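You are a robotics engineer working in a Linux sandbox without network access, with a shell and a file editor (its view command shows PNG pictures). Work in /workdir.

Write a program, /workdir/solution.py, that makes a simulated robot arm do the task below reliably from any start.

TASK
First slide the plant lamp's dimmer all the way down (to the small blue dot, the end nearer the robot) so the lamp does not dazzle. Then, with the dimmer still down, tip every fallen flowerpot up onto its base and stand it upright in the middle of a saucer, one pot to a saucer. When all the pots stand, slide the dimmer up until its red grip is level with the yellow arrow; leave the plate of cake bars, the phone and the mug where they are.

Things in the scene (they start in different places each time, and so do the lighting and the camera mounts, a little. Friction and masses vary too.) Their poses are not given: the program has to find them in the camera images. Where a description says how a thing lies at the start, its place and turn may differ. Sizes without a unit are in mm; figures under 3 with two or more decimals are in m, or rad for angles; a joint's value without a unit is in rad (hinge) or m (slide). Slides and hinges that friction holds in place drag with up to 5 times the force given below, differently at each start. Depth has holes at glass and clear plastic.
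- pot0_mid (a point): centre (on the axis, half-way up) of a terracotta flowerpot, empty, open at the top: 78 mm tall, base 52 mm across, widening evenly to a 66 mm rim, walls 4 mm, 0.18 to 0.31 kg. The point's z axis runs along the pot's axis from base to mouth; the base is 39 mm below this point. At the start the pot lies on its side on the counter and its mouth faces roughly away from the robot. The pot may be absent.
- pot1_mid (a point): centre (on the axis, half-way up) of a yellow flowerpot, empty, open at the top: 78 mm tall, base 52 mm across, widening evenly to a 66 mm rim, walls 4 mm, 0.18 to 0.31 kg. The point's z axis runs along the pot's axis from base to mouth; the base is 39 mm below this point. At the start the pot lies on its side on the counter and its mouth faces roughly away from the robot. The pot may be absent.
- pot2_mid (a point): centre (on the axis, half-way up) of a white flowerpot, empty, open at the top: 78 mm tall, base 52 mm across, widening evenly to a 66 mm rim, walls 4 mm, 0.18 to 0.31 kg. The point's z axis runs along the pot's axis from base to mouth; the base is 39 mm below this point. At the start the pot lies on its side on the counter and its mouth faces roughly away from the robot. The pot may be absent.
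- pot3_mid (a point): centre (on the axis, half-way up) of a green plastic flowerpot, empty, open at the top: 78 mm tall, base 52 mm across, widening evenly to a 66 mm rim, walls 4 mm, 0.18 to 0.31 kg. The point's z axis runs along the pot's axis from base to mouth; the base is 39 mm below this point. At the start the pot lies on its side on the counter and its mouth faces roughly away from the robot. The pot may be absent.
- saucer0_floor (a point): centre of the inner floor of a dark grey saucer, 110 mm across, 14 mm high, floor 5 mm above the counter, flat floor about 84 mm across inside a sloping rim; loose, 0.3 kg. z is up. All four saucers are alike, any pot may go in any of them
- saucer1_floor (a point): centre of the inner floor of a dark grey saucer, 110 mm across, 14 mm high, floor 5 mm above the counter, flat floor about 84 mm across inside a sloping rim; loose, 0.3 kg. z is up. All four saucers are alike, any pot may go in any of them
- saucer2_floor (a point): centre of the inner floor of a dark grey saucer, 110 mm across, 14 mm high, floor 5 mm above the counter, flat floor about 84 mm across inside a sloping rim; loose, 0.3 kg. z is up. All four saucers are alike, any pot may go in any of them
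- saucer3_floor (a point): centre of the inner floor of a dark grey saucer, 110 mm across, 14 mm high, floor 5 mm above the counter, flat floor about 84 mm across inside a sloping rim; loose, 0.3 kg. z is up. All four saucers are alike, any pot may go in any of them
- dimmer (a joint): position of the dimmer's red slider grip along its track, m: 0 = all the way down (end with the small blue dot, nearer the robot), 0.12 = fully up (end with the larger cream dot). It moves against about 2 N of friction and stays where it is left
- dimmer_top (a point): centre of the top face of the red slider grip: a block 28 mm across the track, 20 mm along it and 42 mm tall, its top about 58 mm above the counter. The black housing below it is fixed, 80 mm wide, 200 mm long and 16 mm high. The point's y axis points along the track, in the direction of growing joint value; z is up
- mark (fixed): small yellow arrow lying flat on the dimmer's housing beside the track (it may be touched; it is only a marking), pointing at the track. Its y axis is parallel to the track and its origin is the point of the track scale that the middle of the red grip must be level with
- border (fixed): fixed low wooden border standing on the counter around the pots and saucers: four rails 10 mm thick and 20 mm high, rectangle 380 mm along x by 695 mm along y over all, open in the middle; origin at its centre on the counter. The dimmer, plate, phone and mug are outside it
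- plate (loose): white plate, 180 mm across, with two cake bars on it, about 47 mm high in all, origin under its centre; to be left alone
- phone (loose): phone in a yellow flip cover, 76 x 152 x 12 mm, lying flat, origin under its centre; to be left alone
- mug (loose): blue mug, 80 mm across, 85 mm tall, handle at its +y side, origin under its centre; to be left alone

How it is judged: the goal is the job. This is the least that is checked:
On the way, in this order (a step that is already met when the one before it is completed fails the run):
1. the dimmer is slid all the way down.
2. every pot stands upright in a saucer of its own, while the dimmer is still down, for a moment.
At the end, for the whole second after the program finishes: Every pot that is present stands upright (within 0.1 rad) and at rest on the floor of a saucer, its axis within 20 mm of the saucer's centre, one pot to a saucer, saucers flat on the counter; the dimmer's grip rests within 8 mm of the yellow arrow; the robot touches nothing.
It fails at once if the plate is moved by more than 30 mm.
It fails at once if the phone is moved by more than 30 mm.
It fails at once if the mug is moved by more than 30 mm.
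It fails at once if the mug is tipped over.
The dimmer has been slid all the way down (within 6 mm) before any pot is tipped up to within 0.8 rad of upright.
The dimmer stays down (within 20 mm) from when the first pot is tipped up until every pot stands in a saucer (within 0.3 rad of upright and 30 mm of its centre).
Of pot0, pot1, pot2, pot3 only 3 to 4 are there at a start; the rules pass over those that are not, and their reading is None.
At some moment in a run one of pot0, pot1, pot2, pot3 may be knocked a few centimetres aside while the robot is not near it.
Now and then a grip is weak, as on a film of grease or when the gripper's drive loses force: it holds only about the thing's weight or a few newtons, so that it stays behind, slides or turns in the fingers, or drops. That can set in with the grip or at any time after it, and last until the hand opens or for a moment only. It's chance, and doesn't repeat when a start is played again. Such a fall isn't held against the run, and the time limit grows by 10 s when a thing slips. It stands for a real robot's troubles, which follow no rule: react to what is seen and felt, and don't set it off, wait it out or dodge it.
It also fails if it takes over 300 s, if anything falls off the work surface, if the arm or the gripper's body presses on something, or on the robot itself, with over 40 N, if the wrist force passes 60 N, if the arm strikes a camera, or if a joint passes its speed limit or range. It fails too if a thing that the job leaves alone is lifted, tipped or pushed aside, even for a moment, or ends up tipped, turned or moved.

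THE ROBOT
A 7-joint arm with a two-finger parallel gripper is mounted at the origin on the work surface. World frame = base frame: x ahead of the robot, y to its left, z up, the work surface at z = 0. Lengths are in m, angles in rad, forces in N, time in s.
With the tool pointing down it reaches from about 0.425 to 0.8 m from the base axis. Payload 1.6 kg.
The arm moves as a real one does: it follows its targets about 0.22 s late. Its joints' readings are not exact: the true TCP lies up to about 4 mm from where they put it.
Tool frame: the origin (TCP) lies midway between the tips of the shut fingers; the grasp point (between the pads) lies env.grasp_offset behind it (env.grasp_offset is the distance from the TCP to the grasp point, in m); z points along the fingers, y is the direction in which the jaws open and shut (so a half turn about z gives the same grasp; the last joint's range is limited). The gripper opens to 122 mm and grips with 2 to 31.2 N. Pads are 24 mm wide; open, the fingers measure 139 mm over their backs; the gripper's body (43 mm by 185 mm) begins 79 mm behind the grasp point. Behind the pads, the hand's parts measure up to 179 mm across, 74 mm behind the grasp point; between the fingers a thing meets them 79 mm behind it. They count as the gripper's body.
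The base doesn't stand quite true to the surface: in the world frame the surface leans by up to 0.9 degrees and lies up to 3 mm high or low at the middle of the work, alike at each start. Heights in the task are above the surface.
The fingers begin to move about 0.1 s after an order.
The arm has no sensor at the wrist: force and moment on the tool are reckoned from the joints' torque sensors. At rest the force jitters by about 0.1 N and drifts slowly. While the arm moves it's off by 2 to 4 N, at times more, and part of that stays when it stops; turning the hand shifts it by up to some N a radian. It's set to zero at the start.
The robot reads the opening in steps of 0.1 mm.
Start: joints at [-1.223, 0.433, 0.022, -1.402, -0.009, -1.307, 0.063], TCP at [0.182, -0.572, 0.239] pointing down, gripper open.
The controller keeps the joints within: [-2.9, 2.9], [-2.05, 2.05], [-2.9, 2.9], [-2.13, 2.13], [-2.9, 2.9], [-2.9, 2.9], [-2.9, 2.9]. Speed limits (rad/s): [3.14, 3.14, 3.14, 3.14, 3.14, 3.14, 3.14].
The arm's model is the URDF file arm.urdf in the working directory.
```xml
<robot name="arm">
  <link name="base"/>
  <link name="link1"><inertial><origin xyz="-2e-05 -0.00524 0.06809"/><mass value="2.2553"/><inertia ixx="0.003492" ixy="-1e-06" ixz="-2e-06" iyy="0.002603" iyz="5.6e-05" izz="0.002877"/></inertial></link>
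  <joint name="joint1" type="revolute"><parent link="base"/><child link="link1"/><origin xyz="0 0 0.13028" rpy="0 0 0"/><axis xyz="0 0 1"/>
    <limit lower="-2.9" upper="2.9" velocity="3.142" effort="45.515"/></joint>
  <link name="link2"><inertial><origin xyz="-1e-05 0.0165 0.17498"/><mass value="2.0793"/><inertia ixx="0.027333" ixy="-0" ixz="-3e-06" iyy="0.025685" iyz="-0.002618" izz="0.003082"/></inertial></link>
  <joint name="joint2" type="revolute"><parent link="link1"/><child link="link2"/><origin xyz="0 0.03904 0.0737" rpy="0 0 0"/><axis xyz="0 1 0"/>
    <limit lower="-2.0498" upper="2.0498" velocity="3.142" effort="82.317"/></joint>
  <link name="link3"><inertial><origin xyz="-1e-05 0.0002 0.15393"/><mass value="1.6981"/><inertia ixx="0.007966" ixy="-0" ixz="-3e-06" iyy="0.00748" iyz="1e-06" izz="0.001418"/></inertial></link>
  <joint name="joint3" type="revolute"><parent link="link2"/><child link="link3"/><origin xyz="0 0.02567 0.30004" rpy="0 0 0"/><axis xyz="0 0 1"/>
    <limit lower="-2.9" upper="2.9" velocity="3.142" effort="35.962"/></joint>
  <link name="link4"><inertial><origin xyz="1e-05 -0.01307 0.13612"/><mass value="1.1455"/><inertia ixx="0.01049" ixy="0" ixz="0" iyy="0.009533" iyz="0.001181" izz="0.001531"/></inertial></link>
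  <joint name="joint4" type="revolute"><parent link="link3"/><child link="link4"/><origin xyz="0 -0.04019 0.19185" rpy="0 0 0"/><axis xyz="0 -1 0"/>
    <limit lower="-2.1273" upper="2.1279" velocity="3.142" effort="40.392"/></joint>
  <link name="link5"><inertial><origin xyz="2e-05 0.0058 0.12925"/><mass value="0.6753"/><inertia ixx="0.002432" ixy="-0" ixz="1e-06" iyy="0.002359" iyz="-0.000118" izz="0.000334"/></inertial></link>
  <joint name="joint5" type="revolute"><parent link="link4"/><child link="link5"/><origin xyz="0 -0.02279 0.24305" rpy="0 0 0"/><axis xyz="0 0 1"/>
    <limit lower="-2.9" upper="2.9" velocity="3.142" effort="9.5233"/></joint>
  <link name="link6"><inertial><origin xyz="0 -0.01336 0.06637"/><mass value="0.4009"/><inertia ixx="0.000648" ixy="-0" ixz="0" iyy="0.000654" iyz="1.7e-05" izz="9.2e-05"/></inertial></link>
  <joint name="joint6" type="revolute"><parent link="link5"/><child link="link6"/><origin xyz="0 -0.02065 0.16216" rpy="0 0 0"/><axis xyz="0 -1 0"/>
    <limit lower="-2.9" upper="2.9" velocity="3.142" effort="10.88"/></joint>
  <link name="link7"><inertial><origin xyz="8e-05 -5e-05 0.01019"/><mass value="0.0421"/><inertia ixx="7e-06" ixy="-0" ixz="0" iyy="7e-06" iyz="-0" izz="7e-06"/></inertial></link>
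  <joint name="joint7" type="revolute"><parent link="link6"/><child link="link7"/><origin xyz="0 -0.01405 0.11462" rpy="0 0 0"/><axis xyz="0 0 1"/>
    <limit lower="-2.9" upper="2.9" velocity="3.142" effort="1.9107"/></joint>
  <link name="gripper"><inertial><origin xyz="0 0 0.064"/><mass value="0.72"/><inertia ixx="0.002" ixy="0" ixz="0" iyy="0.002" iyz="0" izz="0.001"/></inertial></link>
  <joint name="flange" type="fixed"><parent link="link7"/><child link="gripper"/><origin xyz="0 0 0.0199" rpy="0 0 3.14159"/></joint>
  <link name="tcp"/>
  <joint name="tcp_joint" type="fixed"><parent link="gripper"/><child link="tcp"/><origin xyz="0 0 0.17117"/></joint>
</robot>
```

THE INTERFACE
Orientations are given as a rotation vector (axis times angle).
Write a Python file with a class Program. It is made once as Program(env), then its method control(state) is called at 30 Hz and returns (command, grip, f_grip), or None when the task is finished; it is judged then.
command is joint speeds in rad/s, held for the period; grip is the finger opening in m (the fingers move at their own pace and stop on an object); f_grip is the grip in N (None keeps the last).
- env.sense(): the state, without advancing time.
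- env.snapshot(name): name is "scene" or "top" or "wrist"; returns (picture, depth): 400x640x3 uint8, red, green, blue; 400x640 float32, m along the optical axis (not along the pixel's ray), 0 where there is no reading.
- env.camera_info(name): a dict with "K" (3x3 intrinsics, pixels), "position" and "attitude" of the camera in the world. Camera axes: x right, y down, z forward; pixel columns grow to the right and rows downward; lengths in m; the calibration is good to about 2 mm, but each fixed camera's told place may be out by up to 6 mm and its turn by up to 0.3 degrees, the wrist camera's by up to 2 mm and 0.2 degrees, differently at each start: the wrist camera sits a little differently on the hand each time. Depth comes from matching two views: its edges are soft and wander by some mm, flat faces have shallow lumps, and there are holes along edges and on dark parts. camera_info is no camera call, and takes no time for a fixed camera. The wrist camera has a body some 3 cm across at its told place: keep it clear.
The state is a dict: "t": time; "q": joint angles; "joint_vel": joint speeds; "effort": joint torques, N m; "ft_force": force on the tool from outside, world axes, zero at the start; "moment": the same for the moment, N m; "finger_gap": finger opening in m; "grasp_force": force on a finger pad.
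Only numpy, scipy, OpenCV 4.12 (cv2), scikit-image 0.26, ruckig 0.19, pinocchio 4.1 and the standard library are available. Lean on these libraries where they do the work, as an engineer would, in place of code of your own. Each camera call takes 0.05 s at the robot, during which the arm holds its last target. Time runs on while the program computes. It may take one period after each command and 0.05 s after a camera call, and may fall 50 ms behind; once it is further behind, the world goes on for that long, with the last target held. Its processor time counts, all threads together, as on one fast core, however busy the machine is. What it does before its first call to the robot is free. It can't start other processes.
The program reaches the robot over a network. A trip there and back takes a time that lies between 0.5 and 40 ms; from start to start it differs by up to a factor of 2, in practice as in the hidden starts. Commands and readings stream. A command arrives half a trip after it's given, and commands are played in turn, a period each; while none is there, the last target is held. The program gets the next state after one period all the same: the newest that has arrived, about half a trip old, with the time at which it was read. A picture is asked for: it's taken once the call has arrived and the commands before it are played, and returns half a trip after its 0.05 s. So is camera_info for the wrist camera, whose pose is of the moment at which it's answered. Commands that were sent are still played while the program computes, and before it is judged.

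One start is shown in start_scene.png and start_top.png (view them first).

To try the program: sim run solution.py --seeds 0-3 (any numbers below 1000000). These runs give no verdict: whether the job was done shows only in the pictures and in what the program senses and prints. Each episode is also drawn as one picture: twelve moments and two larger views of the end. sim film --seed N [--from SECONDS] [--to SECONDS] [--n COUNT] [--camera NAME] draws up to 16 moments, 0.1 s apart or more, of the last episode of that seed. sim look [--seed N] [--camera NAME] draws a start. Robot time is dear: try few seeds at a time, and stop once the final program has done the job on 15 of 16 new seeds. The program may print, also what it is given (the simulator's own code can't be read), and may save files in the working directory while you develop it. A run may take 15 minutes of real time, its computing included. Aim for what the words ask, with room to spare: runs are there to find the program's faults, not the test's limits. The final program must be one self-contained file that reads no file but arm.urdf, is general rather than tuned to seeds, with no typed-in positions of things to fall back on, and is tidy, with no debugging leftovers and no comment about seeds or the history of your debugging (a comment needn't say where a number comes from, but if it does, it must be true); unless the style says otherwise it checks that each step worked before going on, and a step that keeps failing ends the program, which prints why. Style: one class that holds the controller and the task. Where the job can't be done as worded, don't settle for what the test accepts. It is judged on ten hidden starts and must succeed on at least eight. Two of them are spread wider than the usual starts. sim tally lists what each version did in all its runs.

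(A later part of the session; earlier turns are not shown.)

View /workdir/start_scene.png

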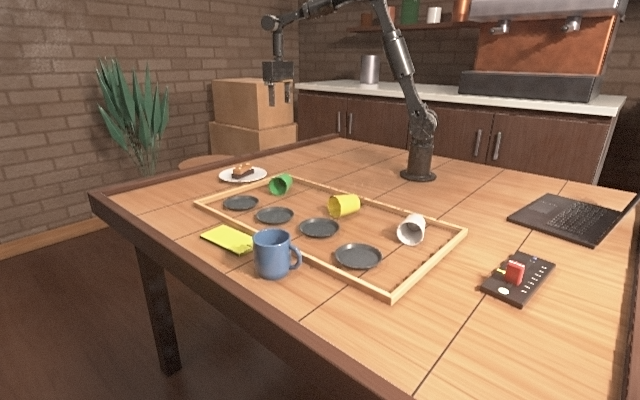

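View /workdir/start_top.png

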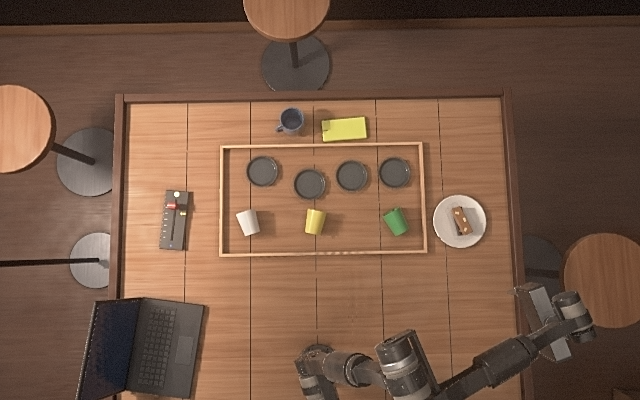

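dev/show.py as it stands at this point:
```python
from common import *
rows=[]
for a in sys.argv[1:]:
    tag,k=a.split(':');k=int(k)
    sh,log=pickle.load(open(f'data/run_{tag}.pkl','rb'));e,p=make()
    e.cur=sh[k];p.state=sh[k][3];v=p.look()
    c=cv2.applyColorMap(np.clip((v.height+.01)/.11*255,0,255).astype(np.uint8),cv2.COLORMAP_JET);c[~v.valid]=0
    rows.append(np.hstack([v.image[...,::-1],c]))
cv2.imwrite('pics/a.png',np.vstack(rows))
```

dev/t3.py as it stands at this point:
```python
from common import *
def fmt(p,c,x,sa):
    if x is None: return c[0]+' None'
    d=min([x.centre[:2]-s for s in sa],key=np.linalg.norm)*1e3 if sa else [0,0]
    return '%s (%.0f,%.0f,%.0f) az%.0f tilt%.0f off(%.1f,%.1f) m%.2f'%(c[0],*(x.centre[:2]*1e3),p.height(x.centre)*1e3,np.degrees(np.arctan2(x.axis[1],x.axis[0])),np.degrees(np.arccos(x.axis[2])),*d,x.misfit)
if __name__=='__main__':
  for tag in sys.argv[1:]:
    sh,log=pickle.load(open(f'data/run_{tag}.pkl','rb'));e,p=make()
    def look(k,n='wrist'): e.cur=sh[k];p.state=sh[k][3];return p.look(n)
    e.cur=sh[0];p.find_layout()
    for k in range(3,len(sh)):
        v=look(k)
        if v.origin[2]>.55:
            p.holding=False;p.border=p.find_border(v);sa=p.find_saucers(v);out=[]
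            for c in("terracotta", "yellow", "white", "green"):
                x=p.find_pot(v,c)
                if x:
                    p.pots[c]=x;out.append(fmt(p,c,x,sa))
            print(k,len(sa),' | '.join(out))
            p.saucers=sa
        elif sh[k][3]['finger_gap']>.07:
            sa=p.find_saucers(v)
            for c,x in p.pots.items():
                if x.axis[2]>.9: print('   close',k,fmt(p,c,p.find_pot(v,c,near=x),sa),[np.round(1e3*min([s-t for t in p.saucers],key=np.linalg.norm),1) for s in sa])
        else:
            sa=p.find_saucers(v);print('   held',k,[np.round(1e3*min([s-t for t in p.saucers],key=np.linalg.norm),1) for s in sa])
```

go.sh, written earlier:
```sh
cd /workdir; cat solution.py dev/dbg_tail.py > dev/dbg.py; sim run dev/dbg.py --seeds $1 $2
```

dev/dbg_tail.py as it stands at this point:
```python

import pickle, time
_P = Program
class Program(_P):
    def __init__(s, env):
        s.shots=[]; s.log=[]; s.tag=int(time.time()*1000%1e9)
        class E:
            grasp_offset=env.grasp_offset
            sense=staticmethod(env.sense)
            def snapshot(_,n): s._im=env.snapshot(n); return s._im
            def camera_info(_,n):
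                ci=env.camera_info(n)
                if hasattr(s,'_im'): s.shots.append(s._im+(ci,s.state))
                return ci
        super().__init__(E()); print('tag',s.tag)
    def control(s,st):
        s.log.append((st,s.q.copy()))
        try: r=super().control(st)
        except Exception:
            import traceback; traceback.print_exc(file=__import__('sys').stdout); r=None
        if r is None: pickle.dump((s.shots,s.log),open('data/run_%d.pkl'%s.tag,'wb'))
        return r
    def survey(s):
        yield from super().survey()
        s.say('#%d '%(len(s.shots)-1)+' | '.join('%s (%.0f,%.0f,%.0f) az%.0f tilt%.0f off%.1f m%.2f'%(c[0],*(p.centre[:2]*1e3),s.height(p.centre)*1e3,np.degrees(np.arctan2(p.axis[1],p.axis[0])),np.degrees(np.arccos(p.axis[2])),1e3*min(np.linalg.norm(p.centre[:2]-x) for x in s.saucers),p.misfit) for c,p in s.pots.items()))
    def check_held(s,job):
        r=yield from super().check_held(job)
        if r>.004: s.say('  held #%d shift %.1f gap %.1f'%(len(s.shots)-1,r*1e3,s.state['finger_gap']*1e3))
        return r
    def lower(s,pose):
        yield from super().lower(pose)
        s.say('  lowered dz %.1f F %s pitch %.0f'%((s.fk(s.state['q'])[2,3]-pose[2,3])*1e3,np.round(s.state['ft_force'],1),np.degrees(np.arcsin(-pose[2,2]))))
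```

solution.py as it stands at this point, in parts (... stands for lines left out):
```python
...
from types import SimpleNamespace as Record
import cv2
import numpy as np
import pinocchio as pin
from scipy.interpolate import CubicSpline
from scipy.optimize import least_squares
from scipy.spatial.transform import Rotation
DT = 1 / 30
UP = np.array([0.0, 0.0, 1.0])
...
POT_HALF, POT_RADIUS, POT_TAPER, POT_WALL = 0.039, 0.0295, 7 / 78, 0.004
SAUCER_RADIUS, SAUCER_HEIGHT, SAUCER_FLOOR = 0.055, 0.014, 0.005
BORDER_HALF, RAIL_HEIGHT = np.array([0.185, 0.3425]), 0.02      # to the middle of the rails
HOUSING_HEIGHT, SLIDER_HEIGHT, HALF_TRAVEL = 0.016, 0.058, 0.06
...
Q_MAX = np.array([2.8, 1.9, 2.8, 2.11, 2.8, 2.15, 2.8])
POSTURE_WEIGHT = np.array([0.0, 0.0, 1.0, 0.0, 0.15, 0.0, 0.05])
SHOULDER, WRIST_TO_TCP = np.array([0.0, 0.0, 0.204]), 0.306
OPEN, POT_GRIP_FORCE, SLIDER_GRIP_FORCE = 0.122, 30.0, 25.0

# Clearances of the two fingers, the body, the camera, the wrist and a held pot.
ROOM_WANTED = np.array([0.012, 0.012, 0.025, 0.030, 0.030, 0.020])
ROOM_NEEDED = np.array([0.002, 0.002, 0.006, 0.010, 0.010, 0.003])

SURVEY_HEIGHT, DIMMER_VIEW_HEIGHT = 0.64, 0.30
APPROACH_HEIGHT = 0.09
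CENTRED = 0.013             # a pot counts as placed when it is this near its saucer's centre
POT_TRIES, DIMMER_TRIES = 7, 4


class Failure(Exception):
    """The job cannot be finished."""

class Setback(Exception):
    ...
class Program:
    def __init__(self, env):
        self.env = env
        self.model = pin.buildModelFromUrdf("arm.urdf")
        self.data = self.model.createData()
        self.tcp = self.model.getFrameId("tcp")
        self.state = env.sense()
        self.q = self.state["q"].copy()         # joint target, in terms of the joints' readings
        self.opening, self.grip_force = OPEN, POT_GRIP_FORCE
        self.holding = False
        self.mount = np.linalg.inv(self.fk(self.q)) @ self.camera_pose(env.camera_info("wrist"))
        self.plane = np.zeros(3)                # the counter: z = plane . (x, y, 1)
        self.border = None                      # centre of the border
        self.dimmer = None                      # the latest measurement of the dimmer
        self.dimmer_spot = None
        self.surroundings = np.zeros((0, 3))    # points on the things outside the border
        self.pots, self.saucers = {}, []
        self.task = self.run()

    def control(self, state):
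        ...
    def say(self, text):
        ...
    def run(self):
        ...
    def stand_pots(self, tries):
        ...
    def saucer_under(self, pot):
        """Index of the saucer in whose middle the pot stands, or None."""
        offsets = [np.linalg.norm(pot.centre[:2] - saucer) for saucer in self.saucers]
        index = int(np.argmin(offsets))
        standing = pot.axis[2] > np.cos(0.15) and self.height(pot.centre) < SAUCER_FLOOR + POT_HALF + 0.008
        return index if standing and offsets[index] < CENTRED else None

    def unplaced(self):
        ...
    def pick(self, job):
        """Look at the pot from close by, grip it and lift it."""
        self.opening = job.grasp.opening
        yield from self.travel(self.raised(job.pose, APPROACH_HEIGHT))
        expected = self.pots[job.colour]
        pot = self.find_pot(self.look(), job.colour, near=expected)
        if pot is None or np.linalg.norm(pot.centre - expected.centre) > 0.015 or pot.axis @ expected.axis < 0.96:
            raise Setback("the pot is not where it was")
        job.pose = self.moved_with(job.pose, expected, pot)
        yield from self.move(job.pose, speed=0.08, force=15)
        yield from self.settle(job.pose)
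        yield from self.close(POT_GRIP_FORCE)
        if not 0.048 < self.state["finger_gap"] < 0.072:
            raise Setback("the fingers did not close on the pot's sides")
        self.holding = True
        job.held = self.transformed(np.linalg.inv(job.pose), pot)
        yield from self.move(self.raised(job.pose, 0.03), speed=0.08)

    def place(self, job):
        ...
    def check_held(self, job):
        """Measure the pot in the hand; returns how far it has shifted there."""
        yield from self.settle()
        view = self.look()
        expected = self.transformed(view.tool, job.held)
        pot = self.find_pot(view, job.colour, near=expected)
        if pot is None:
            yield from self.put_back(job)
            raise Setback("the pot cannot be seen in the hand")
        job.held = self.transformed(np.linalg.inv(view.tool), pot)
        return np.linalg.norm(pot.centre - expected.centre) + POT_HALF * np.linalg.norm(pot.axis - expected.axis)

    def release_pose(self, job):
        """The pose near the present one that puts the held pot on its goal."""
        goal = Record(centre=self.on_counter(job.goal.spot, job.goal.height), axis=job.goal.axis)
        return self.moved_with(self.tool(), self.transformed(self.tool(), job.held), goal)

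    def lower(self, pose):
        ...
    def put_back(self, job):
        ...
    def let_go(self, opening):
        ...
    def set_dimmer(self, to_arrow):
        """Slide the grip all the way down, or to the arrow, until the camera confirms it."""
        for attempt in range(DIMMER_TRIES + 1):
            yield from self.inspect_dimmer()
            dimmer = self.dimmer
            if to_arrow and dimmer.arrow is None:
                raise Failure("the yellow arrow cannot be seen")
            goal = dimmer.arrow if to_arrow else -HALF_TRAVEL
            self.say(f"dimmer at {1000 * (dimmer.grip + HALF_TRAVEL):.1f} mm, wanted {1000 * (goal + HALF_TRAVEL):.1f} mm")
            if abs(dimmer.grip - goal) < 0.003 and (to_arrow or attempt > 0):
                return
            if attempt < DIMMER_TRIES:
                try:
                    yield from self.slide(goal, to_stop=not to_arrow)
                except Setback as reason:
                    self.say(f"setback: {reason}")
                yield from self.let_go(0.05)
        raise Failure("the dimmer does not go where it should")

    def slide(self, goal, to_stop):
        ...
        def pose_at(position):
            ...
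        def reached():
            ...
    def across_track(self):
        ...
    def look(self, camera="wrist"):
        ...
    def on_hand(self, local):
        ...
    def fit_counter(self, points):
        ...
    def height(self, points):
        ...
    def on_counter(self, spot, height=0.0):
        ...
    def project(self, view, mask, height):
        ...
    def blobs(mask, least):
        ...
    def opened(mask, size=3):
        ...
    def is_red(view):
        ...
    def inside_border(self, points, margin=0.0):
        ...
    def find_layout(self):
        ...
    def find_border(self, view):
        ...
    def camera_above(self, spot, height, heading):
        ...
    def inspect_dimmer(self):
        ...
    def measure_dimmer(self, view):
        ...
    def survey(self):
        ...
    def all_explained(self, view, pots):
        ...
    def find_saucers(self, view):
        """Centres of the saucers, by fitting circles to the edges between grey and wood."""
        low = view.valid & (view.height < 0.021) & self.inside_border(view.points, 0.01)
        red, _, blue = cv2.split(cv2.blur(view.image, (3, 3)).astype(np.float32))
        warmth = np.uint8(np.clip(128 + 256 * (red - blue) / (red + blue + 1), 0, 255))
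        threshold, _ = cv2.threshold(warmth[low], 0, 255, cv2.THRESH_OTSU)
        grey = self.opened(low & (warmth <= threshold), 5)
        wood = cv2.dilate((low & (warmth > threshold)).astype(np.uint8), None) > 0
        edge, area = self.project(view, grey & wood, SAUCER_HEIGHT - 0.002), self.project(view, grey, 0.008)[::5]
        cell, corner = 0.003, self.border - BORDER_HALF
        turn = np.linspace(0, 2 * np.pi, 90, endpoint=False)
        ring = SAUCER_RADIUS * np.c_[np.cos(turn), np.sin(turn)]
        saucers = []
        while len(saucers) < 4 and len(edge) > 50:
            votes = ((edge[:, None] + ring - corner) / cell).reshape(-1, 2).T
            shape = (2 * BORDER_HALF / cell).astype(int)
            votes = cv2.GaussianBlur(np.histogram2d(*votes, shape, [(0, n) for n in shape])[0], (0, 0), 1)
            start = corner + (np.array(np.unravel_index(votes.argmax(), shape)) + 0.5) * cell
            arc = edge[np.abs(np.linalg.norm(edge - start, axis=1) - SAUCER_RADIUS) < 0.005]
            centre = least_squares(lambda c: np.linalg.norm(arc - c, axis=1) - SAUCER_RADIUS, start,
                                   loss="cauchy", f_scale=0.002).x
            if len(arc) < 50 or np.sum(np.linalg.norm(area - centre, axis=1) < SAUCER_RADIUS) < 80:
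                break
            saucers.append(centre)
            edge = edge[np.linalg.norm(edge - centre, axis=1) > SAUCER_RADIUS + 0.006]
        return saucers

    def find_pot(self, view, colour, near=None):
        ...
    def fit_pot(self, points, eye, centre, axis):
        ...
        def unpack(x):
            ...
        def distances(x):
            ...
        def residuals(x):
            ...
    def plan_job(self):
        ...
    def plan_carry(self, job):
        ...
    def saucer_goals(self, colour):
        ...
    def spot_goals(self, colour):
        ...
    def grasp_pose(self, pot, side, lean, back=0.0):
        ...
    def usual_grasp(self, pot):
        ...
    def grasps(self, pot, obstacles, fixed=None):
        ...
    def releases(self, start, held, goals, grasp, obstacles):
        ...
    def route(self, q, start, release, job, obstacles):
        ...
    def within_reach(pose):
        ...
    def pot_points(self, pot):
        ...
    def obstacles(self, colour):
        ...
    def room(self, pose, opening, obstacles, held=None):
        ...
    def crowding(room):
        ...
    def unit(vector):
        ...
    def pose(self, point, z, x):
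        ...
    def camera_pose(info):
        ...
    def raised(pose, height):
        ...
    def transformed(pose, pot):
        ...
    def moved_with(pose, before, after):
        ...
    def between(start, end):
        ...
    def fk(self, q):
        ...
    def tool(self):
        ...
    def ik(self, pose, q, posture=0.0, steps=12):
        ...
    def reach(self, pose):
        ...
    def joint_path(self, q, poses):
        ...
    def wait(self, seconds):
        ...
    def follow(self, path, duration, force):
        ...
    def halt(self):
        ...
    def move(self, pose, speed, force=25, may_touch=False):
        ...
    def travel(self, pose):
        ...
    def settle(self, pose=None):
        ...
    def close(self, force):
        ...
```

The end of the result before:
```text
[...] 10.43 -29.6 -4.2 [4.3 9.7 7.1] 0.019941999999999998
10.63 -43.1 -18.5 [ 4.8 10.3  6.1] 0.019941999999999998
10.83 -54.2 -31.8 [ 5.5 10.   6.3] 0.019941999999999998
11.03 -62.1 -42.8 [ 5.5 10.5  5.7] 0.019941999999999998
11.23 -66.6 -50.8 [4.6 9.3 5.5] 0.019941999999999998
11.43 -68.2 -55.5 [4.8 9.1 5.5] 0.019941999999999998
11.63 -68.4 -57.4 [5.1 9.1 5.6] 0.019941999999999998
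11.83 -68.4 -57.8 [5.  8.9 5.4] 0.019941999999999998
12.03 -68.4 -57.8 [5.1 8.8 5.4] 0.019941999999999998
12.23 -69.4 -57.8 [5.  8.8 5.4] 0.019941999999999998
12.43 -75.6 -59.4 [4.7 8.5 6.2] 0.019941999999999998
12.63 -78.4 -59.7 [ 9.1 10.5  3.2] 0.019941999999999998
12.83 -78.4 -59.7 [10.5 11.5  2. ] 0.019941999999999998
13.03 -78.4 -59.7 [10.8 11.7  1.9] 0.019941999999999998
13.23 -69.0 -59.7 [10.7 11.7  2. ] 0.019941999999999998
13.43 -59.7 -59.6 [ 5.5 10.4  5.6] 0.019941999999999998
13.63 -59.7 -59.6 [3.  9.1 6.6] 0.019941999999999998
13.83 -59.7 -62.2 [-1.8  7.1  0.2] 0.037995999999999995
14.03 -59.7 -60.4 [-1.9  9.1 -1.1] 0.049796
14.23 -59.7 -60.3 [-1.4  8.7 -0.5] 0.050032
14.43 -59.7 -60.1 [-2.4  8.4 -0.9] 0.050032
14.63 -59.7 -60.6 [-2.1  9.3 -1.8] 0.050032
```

```bash
cd /workdir; python - <<'E'
s=open('solution.py').read()
s=s.replace("np.cos(0.15) and","np.cos(0.25) and").replace("CENTRED = 0.013","CENTRED = 0.012")
s=s.replace("expected.centre) > 0.015 or","expected.centre) > 0.02 or")
s=s.replace('''        self.pots, self.saucers = {}, []
''','''        self.pots, self.saucers = {}, []
        self.survey_error = np.zeros(2)         # saucers as seen from close by, less as surveyed
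''')
s=s.replace('''        job.held = self.transformed(np.linalg.inv(view.tool), pot)
        return''','''        job.held = self.transformed(np.linalg.inv(view.tool), pot)
        if np.linalg.norm(pot.centre[:2] - job.goal.spot) < 0.03:
            self.register(view, job.goal.spot)
        return''')
s=s.replace('''    def release_pose(self, job):''','''    def register(self, view, spot):
        """Measure the survey's error at the saucer nearest to this spot that can be made out."""
        seen = self.find_saucers(view)
        for saucer in sorted(self.saucers, key=lambda saucer: np.linalg.norm(saucer - spot)):
            for centre in seen:
                if np.linalg.norm(centre - saucer - self.survey_error) < 0.018:
                    self.survey_error = centre - saucer
                    return

    def release_pose(self, job):''')
s=s.replace("goal = Record(centre=self.on_counter(job.goal.spot, job.goal.height), axis=job.goal.axis)","goal = Record(centre=self.on_counter(job.goal.spot + self.survey_error, job.goal.height), axis=job.goal.axis)")
s=s.replace("abs(dimmer.grip - goal) < 0.003 and","abs(dimmer.grip - goal) < 0.0035 and")
s=s.replace('''            centre = least_squares(lambda c: np.linalg.norm(arc - c, axis=1) - SAUCER_RADIUS, start,
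                                   loss="cauchy", f_scale=0.002).x
            if len(arc) < 50 or np.sum(np.linalg.norm(area - centre, axis=1) < SAUCER_RADIUS) < 80:
                break
            saucers.append(centre)
''','''            if len(arc) < 50 or np.sum(np.linalg.norm(area - start, axis=1) < SAUCER_RADIUS) < 80:
                break
            centre = least_squares(lambda c: np.linalg.norm(arc - c, axis=1) - SAUCER_RADIUS, start,
                                   loss="cauchy", f_scale=0.002).x
            saucers.append(centre)
''')
s=s.replace('''        red, _, blue = cv2.split(''','''        if low.sum() < 1000:
            return []
        red, _, blue = cv2.split(''')
open('solution.py','w').write(s)
E
sed -i "s/pitch %.0f'%(/pitch %.0f err %s'%(/; s/np.arcsin(-pose\[2,2\]))))/np.arcsin(-pose[2,2])),np.round(s.survey_error*1e3,1)))/" dev/dbg_tail.py; bash dev/go.sh 0-2 --film
```

```text
seed 0: ran (101.98 s, 4.78 s of it while the program computed)
  peaks (forces smoothed over 0.04 s; joint_speed as a share of its limit): {'wrist_N': 18.45, 'joint_speed': 0.45}
  printed:
    tag 226589294
      4.3 s  dimmer at 71.8 mm, wanted 0.0 mm
     17.1 s  dimmer at 1.9 mm, wanted 0.0 mm
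     19.4 s  #3 t (459,-189,28) az-1 tilt84 off160.7 m0.15 | w (446,202,28) az25 tilt84 off174.4 m0.12 | g (446,27,28) az-8 tilt85 off193.9 m0.10
     19.4 s  moving the terracotta pot to a saucer
     33.1 s    lowered dz 0.4 F [-8.7 -2.1  5.4] pitch 50 err [3.8 3.8]
     36.9 s  #8 t (607,-259,46) az-3 tilt5 off0.6 m0.28 | w (450,204,29) az25 tilt86 off170.6 m0.12 | g (447,27,28) az-9 tilt86 off192.6 m0.11
     36.9 s  moving the white pot to a saucer
     49.5 s    lowered dz 0.7 F [-7.2 -3.8  4. ] pitch 50 err [0.3 4. ]
     53.6 s  #13 t (569,-252,47) az-19 tilt7 off22.0 m0.25 | w (625,231,46) az93 tilt4 off5.7 m0.19 | g (446,28,28) az-8 tilt85 off193.4 m0.11
     53.6 s  moving the terracotta pot to a saucer
     63.2 s    lowered dz 0.6 F [-6.4  0.4  2.6] pitch 60 err [-2.3  7.4]
     67.0 s  #18 t (587,-257,47) az30 tilt5 off1.4 m0.34 | w (625,232,46) az92 tilt4 off5.9 m0.15 | g (447,28,28) az-7 tilt85 off193.6 m0.11
     67.0 s  moving the green pot to a saucer
     73.2 s    held #20 shift 6.0 gap 61.2
     79.6 s    lowered dz -0.5 F [-7.7 -0.9  3.1] pitch 51 err [3.1 3.8]
     83.6 s  #23 t (586,-257,46) az-4 tilt3 off1.6 m0.34 | w (624,233,45) az35 tilt2 off5.2 m0.23 | g (647,-81,46) az3 tilt4 off2.6 m0.20
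     86.9 s  dimmer at 2.0 mm, wanted 56.5 mm
     97.5 s  dimmer at 57.1 mm, wanted 56.5 mm
     99.9 s  #26 t (588,-256,46) az-115 tilt4 off0.7 m0.33 | w (622,232,46) az33 tilt4 off3.8 m0.21 | g (647,-81,46) az-32 tilt4 off2.9 m0.24
     99.9 s  done
seed 1: ran (121.38 s, 7.21 s of it while the program computed)
  peaks (forces smoothed over 0.04 s; joint_speed as a share of its limit): {'wrist_N': 12.31, 'joint_speed': 0.53}
  printed:
    tag 226589180
      4.4 s  dimmer at 95.9 mm, wanted 0.0 mm
     16.6 s  dimmer at 1.3 mm, wanted 0.0 mm
     18.9 s  #3 t (438,170,28) az6 tilt85 off180.6 m0.12 | y (487,46,28) az24 tilt86 off154.3 m0.13 | w (476,-62,28) az4 tilt86 off151.6 m0.13 | g (475,-254,29) az-36 tilt85 off149.2 m0.14
     18.9 s  moving the green pot to a saucer
     32.8 s    lowered dz 0.4 F [-3.3  7.   8. ] pitch 40 err [5.9 8.4]
     37.2 s  #8 t (438,170,29) az6 tilt86 off181.3 m0.11 | y (486,47,28) az22 tilt85 off155.3 m0.12 | w (476,-61,28) az5 tilt84 off151.3 m0.12 | g (624,-280,45) az-5 tilt2 off1.6 m0.19
     37.2 s  moving the yellow pot to a saucer
     50.2 s    lowered dz 0.3 F [-0.3  3.   7.6] pitch 50 err [0.2 4.1]
     54.2 s  #13 t (438,170,29) az6 tilt86 off181.0 m0.13 | y (643,66,46) az69 tilt4 off0.3 m0.19 | w (437,-2,28) az-16 tilt84 off210.2 m0.11 | g (624,-278,47) az-86 tilt6 off3.5 m0.27
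     54.2 s  moving the terracotta pot to a saucer
     66.7 s    lowered dz 0.2 F [-3.9  4.8  8.7] pitch 50 err [-1.6  4.2]
     70.8 s  #18 t (616,222,45) az110 tilt1 off2.8 m0.17 | y (642,67,46) az41 tilt3 off0.2 m0.18 | w (437,-2,28) az-16 tilt84 off210.4 m0.15 | g (624,-280,45) az-17 tilt2 off0.9 m0.21
     70.8 s  moving the white pot to a saucer
     83.2 s    lowered dz 0.4 F [-2.3  6.3  9.7] pitch 50 err [-15.2  -0. ]
     87.3 s  #23 t (616,221,45) az109 tilt2 off2.6 m0.22 | y (643,67,45) az29 tilt1 off0.9 m0.14 | w (609,-108,46) az9 tilt5 off16.7 m0.28 | g (624,-280,45) az-4 tilt2 off0.4 m0.25
     87.3 s  moving the white pot to a saucer
     98.5 s    lowered dz 0.8 F [-2.1  2.7 11.2] pitch 50 err [0.1 3.9]
    102.6 s  #28 t (616,221,45) az45 tilt2 off1.7 m0.18 | y (643,66,45) az49 tilt3 off1.2 m0.19 | w (627,-99,46) az-35 tilt5 off2.8 m0.29 | g (623,-279,46) az-43 tilt5 off1.5 m0.26
    106.1 s  dimmer at 1.4 mm, wanted 90.4 mm
    116.9 s  dimmer at 89.7 mm, wanted 90.4 mm
    119.3 s  #31 t (616,220,46) az115 tilt4 off2.6 m0.19 | y (643,66,45) az80 tilt2 off1.4 m0.18 | w (626,-100,46) az-11 tilt5 off2.0 m0.24 | g (624,-279,46) az-67 tilt3 off1.7 m0.28
    119.3 s  done
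seed 2: ran (105.14 s, 4.61 s of it while the program computed)
  peaks (forces smoothed over 0.04 s; joint_speed as a share of its limit): {'wrist_N': 17.45, 'joint_speed': 0.47}
  printed:
    tag 226589188
      4.3 s  dimmer at 103.5 mm, wanted 0.0 mm
     17.8 s  dimmer at 1.4 mm, wanted 0.0 mm
     20.1 s  #3 y (439,-119,28) az17 tilt85 off207.9 m0.11 | w (481,53,28) az10 tilt85 off181.2 m0.12 | g (453,-282,29) az-30 tilt85 off188.8 m0.12
     20.1 s  moving the white pot to a saucer
     32.5 s    lowered dz -0.8 F [-4.2  1.4  6.1] pitch 50 err [0.5 6.5]
     36.6 s  #8 y (440,-119,28) az16 tilt86 off207.9 m0.13 | w (667,54,45) az42 tilt3 off3.4 m0.22 | g (453,-283,29) az-30 tilt86 off188.7 m0.10
     36.6 s  moving the green pot to a saucer
     49.9 s    lowered dz 0.2 F [-2.3  1.8  6.1] pitch 40 err [0.2 7. ]
     54.3 s  #13 y (439,-119,28) az17 tilt86 off208.4 m0.15 | w (666,54,45) az57 tilt2 off2.8 m0.21 | g (638,-253,45) az-120 tilt3 off2.7 m0.21
     54.3 s  moving the yellow pot to a saucer
     67.0 s    lowered dz 0.6 F [-4.3  0.9  7.9] pitch 50 err [3.  6.1]
     70.8 s  #18 y (651,-103,47) az56 tilt6 off1.2 m0.27 | w (667,53,45) az73 tilt2 off3.3 m0.21 | g (622,-236,46) az11 tilt5 off21.9 m0.26
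     70.8 s  moving the green pot to a saucer
     77.6 s    held #20 shift 10.2 gap 56.8
     81.3 s    lowered dz 0.8 F [-3.1  0.4  7.2] pitch 37 err [-0.5 10.3]
     86.0 s  #23 y (652,-103,46) az65 tilt4 off2.3 m0.23 | w (667,53,45) az44 tilt2 off3.2 m0.18 | g (636,-247,45) az3 tilt3 off4.0 m0.22
     89.2 s  dimmer at 1.8 mm, wanted 97.9 mm
    100.9 s  dimmer at 97.6 mm, wanted 97.9 mm
    103.2 s  #26 y (650,-102,46) az12 tilt5 off0.6 m0.27 | w (666,54,44) az-20 tilt2 off3.3 m0.20 | g (636,-246,45) az-71 tilt3 off4.4 m0.21
    103.2 s  done
seed 0 drawn, picture: /workdir/pics/film_15_0.png
seed 1 drawn, picture: /workdir/pics/film_15_1.png
seed 2 drawn, picture: /workdir/pics/film_15_2.png
3 run
```

View /workdir/pics/film_15_1.png

```bash
cd /workdir; python dev/show.py 226589180:21 226589180:22 226589188:19 226589188:20; python dev/t3.py 226589180 226589188 226589294| grep held
```

View /workdir/pics/a.png

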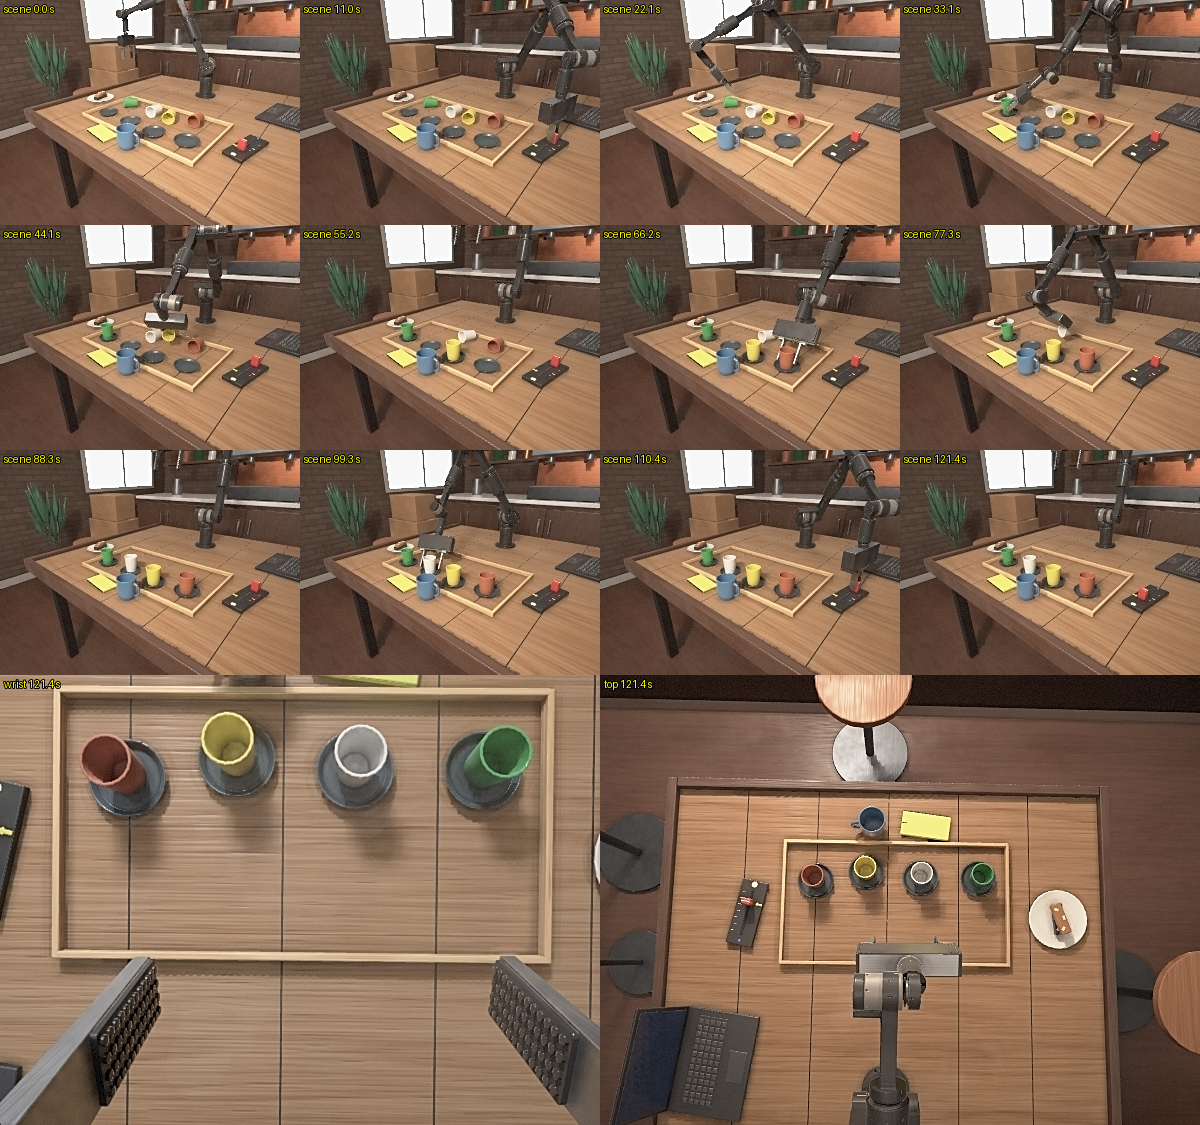

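```text
   held 5 [array([-40.7,  -0.9])]
   held 6 [array([5.9, 8.4])]
   held 7 []
   held 10 [array([-143. ,   53.4])]
   held 11 [array([-2.2,  4.5]), array([0.6, 2.3]), array([0.2, 4.1])]
   held 12 [array([-2.1,  4.8]), array([23.8,  7.8]), array([3.3, 3.9])]
   held 15 [array([-165.2,   24.6]), array([-148. , -107.2]), array([-209.9,  -16.8]), array([-228. ,   49.6])]
   held 16 [array([-4.7,  2.2]), array([-1.6,  4.2])]
   held 17 [array([-3.9,  2.1]), array([24.3,  3.9])]
   held 20 [array([-144.2,  -15. ]), array([-199.9,  -85.1])]
   held 21 [array([1.5, 5.3]), array([-15.2,  -0. ])]
   held 22 [array([1.8, 5.2]), array([2.5, 5.4]), array([-1.4,  6.2])]
   held 25 [array([-2.1,  5.1]), array([0.2, 3.9]), array([0.6, 4.6])]
   held 26 [array([-2.4,  4.2]), array([-0.5,  3.1]), array([0.1, 3.9])]
   held 27 [array([-2.9,  4.7]), array([0.4, 4. ])]
   held 5 [array([-200.2,  -43.3]), array([-200.4,   16.7]), array([-205.5,   51.3]), array([-242. ,  -14.4])]
   held 6 [array([-1.8,  6.3]), array([-0.1,  7.2]), array([0.5, 6.5])]
   held 7 [array([-1.5,  7. ]), array([0.4, 6.7]), array([0.1, 7. ])]
   held 10 [array([-166.4,  -56.9]), array([-232.1,  -58.6]), array([-199. ,    1.9]), array([-235. ,  -73.3])]
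   held 11 []
   held 12 []
   held 15 [array([-193.7,   33.3]), array([-193.5,  -44.8]), array([-200. ,   49.6]), array([-184.7,   80.7])]
   held 16 [array([-1.4,  7.5]), array([-1.1,  8.5]), array([3. , 6.1])]
   held 17 [array([-1.3,  7.5]), array([-44.9,  44.8]), array([-0.2,  8.6])]
   held 20 [array([-0.1,  9.7]), array([3.4, 9.8])]
   held 21 [array([-0.5, 10.3])]
   held 22 [array([-0.4, 10.7]), array([1.6, 9.4])]
   held 5 [array([-165.5,   21.6]), array([-238. ,    1.2]), array([-151.8,  -49.5]), array([-200.4,  -54.3])]
   held 6 [array([0.9, 6.1]), array([3.8, 3.8])]
   held 7 [array([1.1, 6.3]), array([12.8, -2.4])]
   held 10 [array([-109.5,  -54.8]), array([-187.8,  -73.1])]
   held 11 [array([0.1, 2.3]), array([0.3, 4. ])]
   held 12 [array([0.9, 2.1])]
   held 15 [array([2.6, 5.9]), array([-2.9,  7.8])]
   held 16 [array([2., 6.]), array([-2.3,  7.4])]
   held 17 [array([  21.1, -100.2]), array([2.1, 6. ]), array([-0.6,  6.3])]
   held 20 [array([-160.5,  -22.8]), array([-43.6,  -6.8]), array([-131.6,   29.6]), array([-240.5,  -17.6])]
   held 21 [array([-1. ,  4.9]), array([0.1, 5.6]), array([3.2, 3.8])]
   held 22 [array([-0.8,  5.4])]
```

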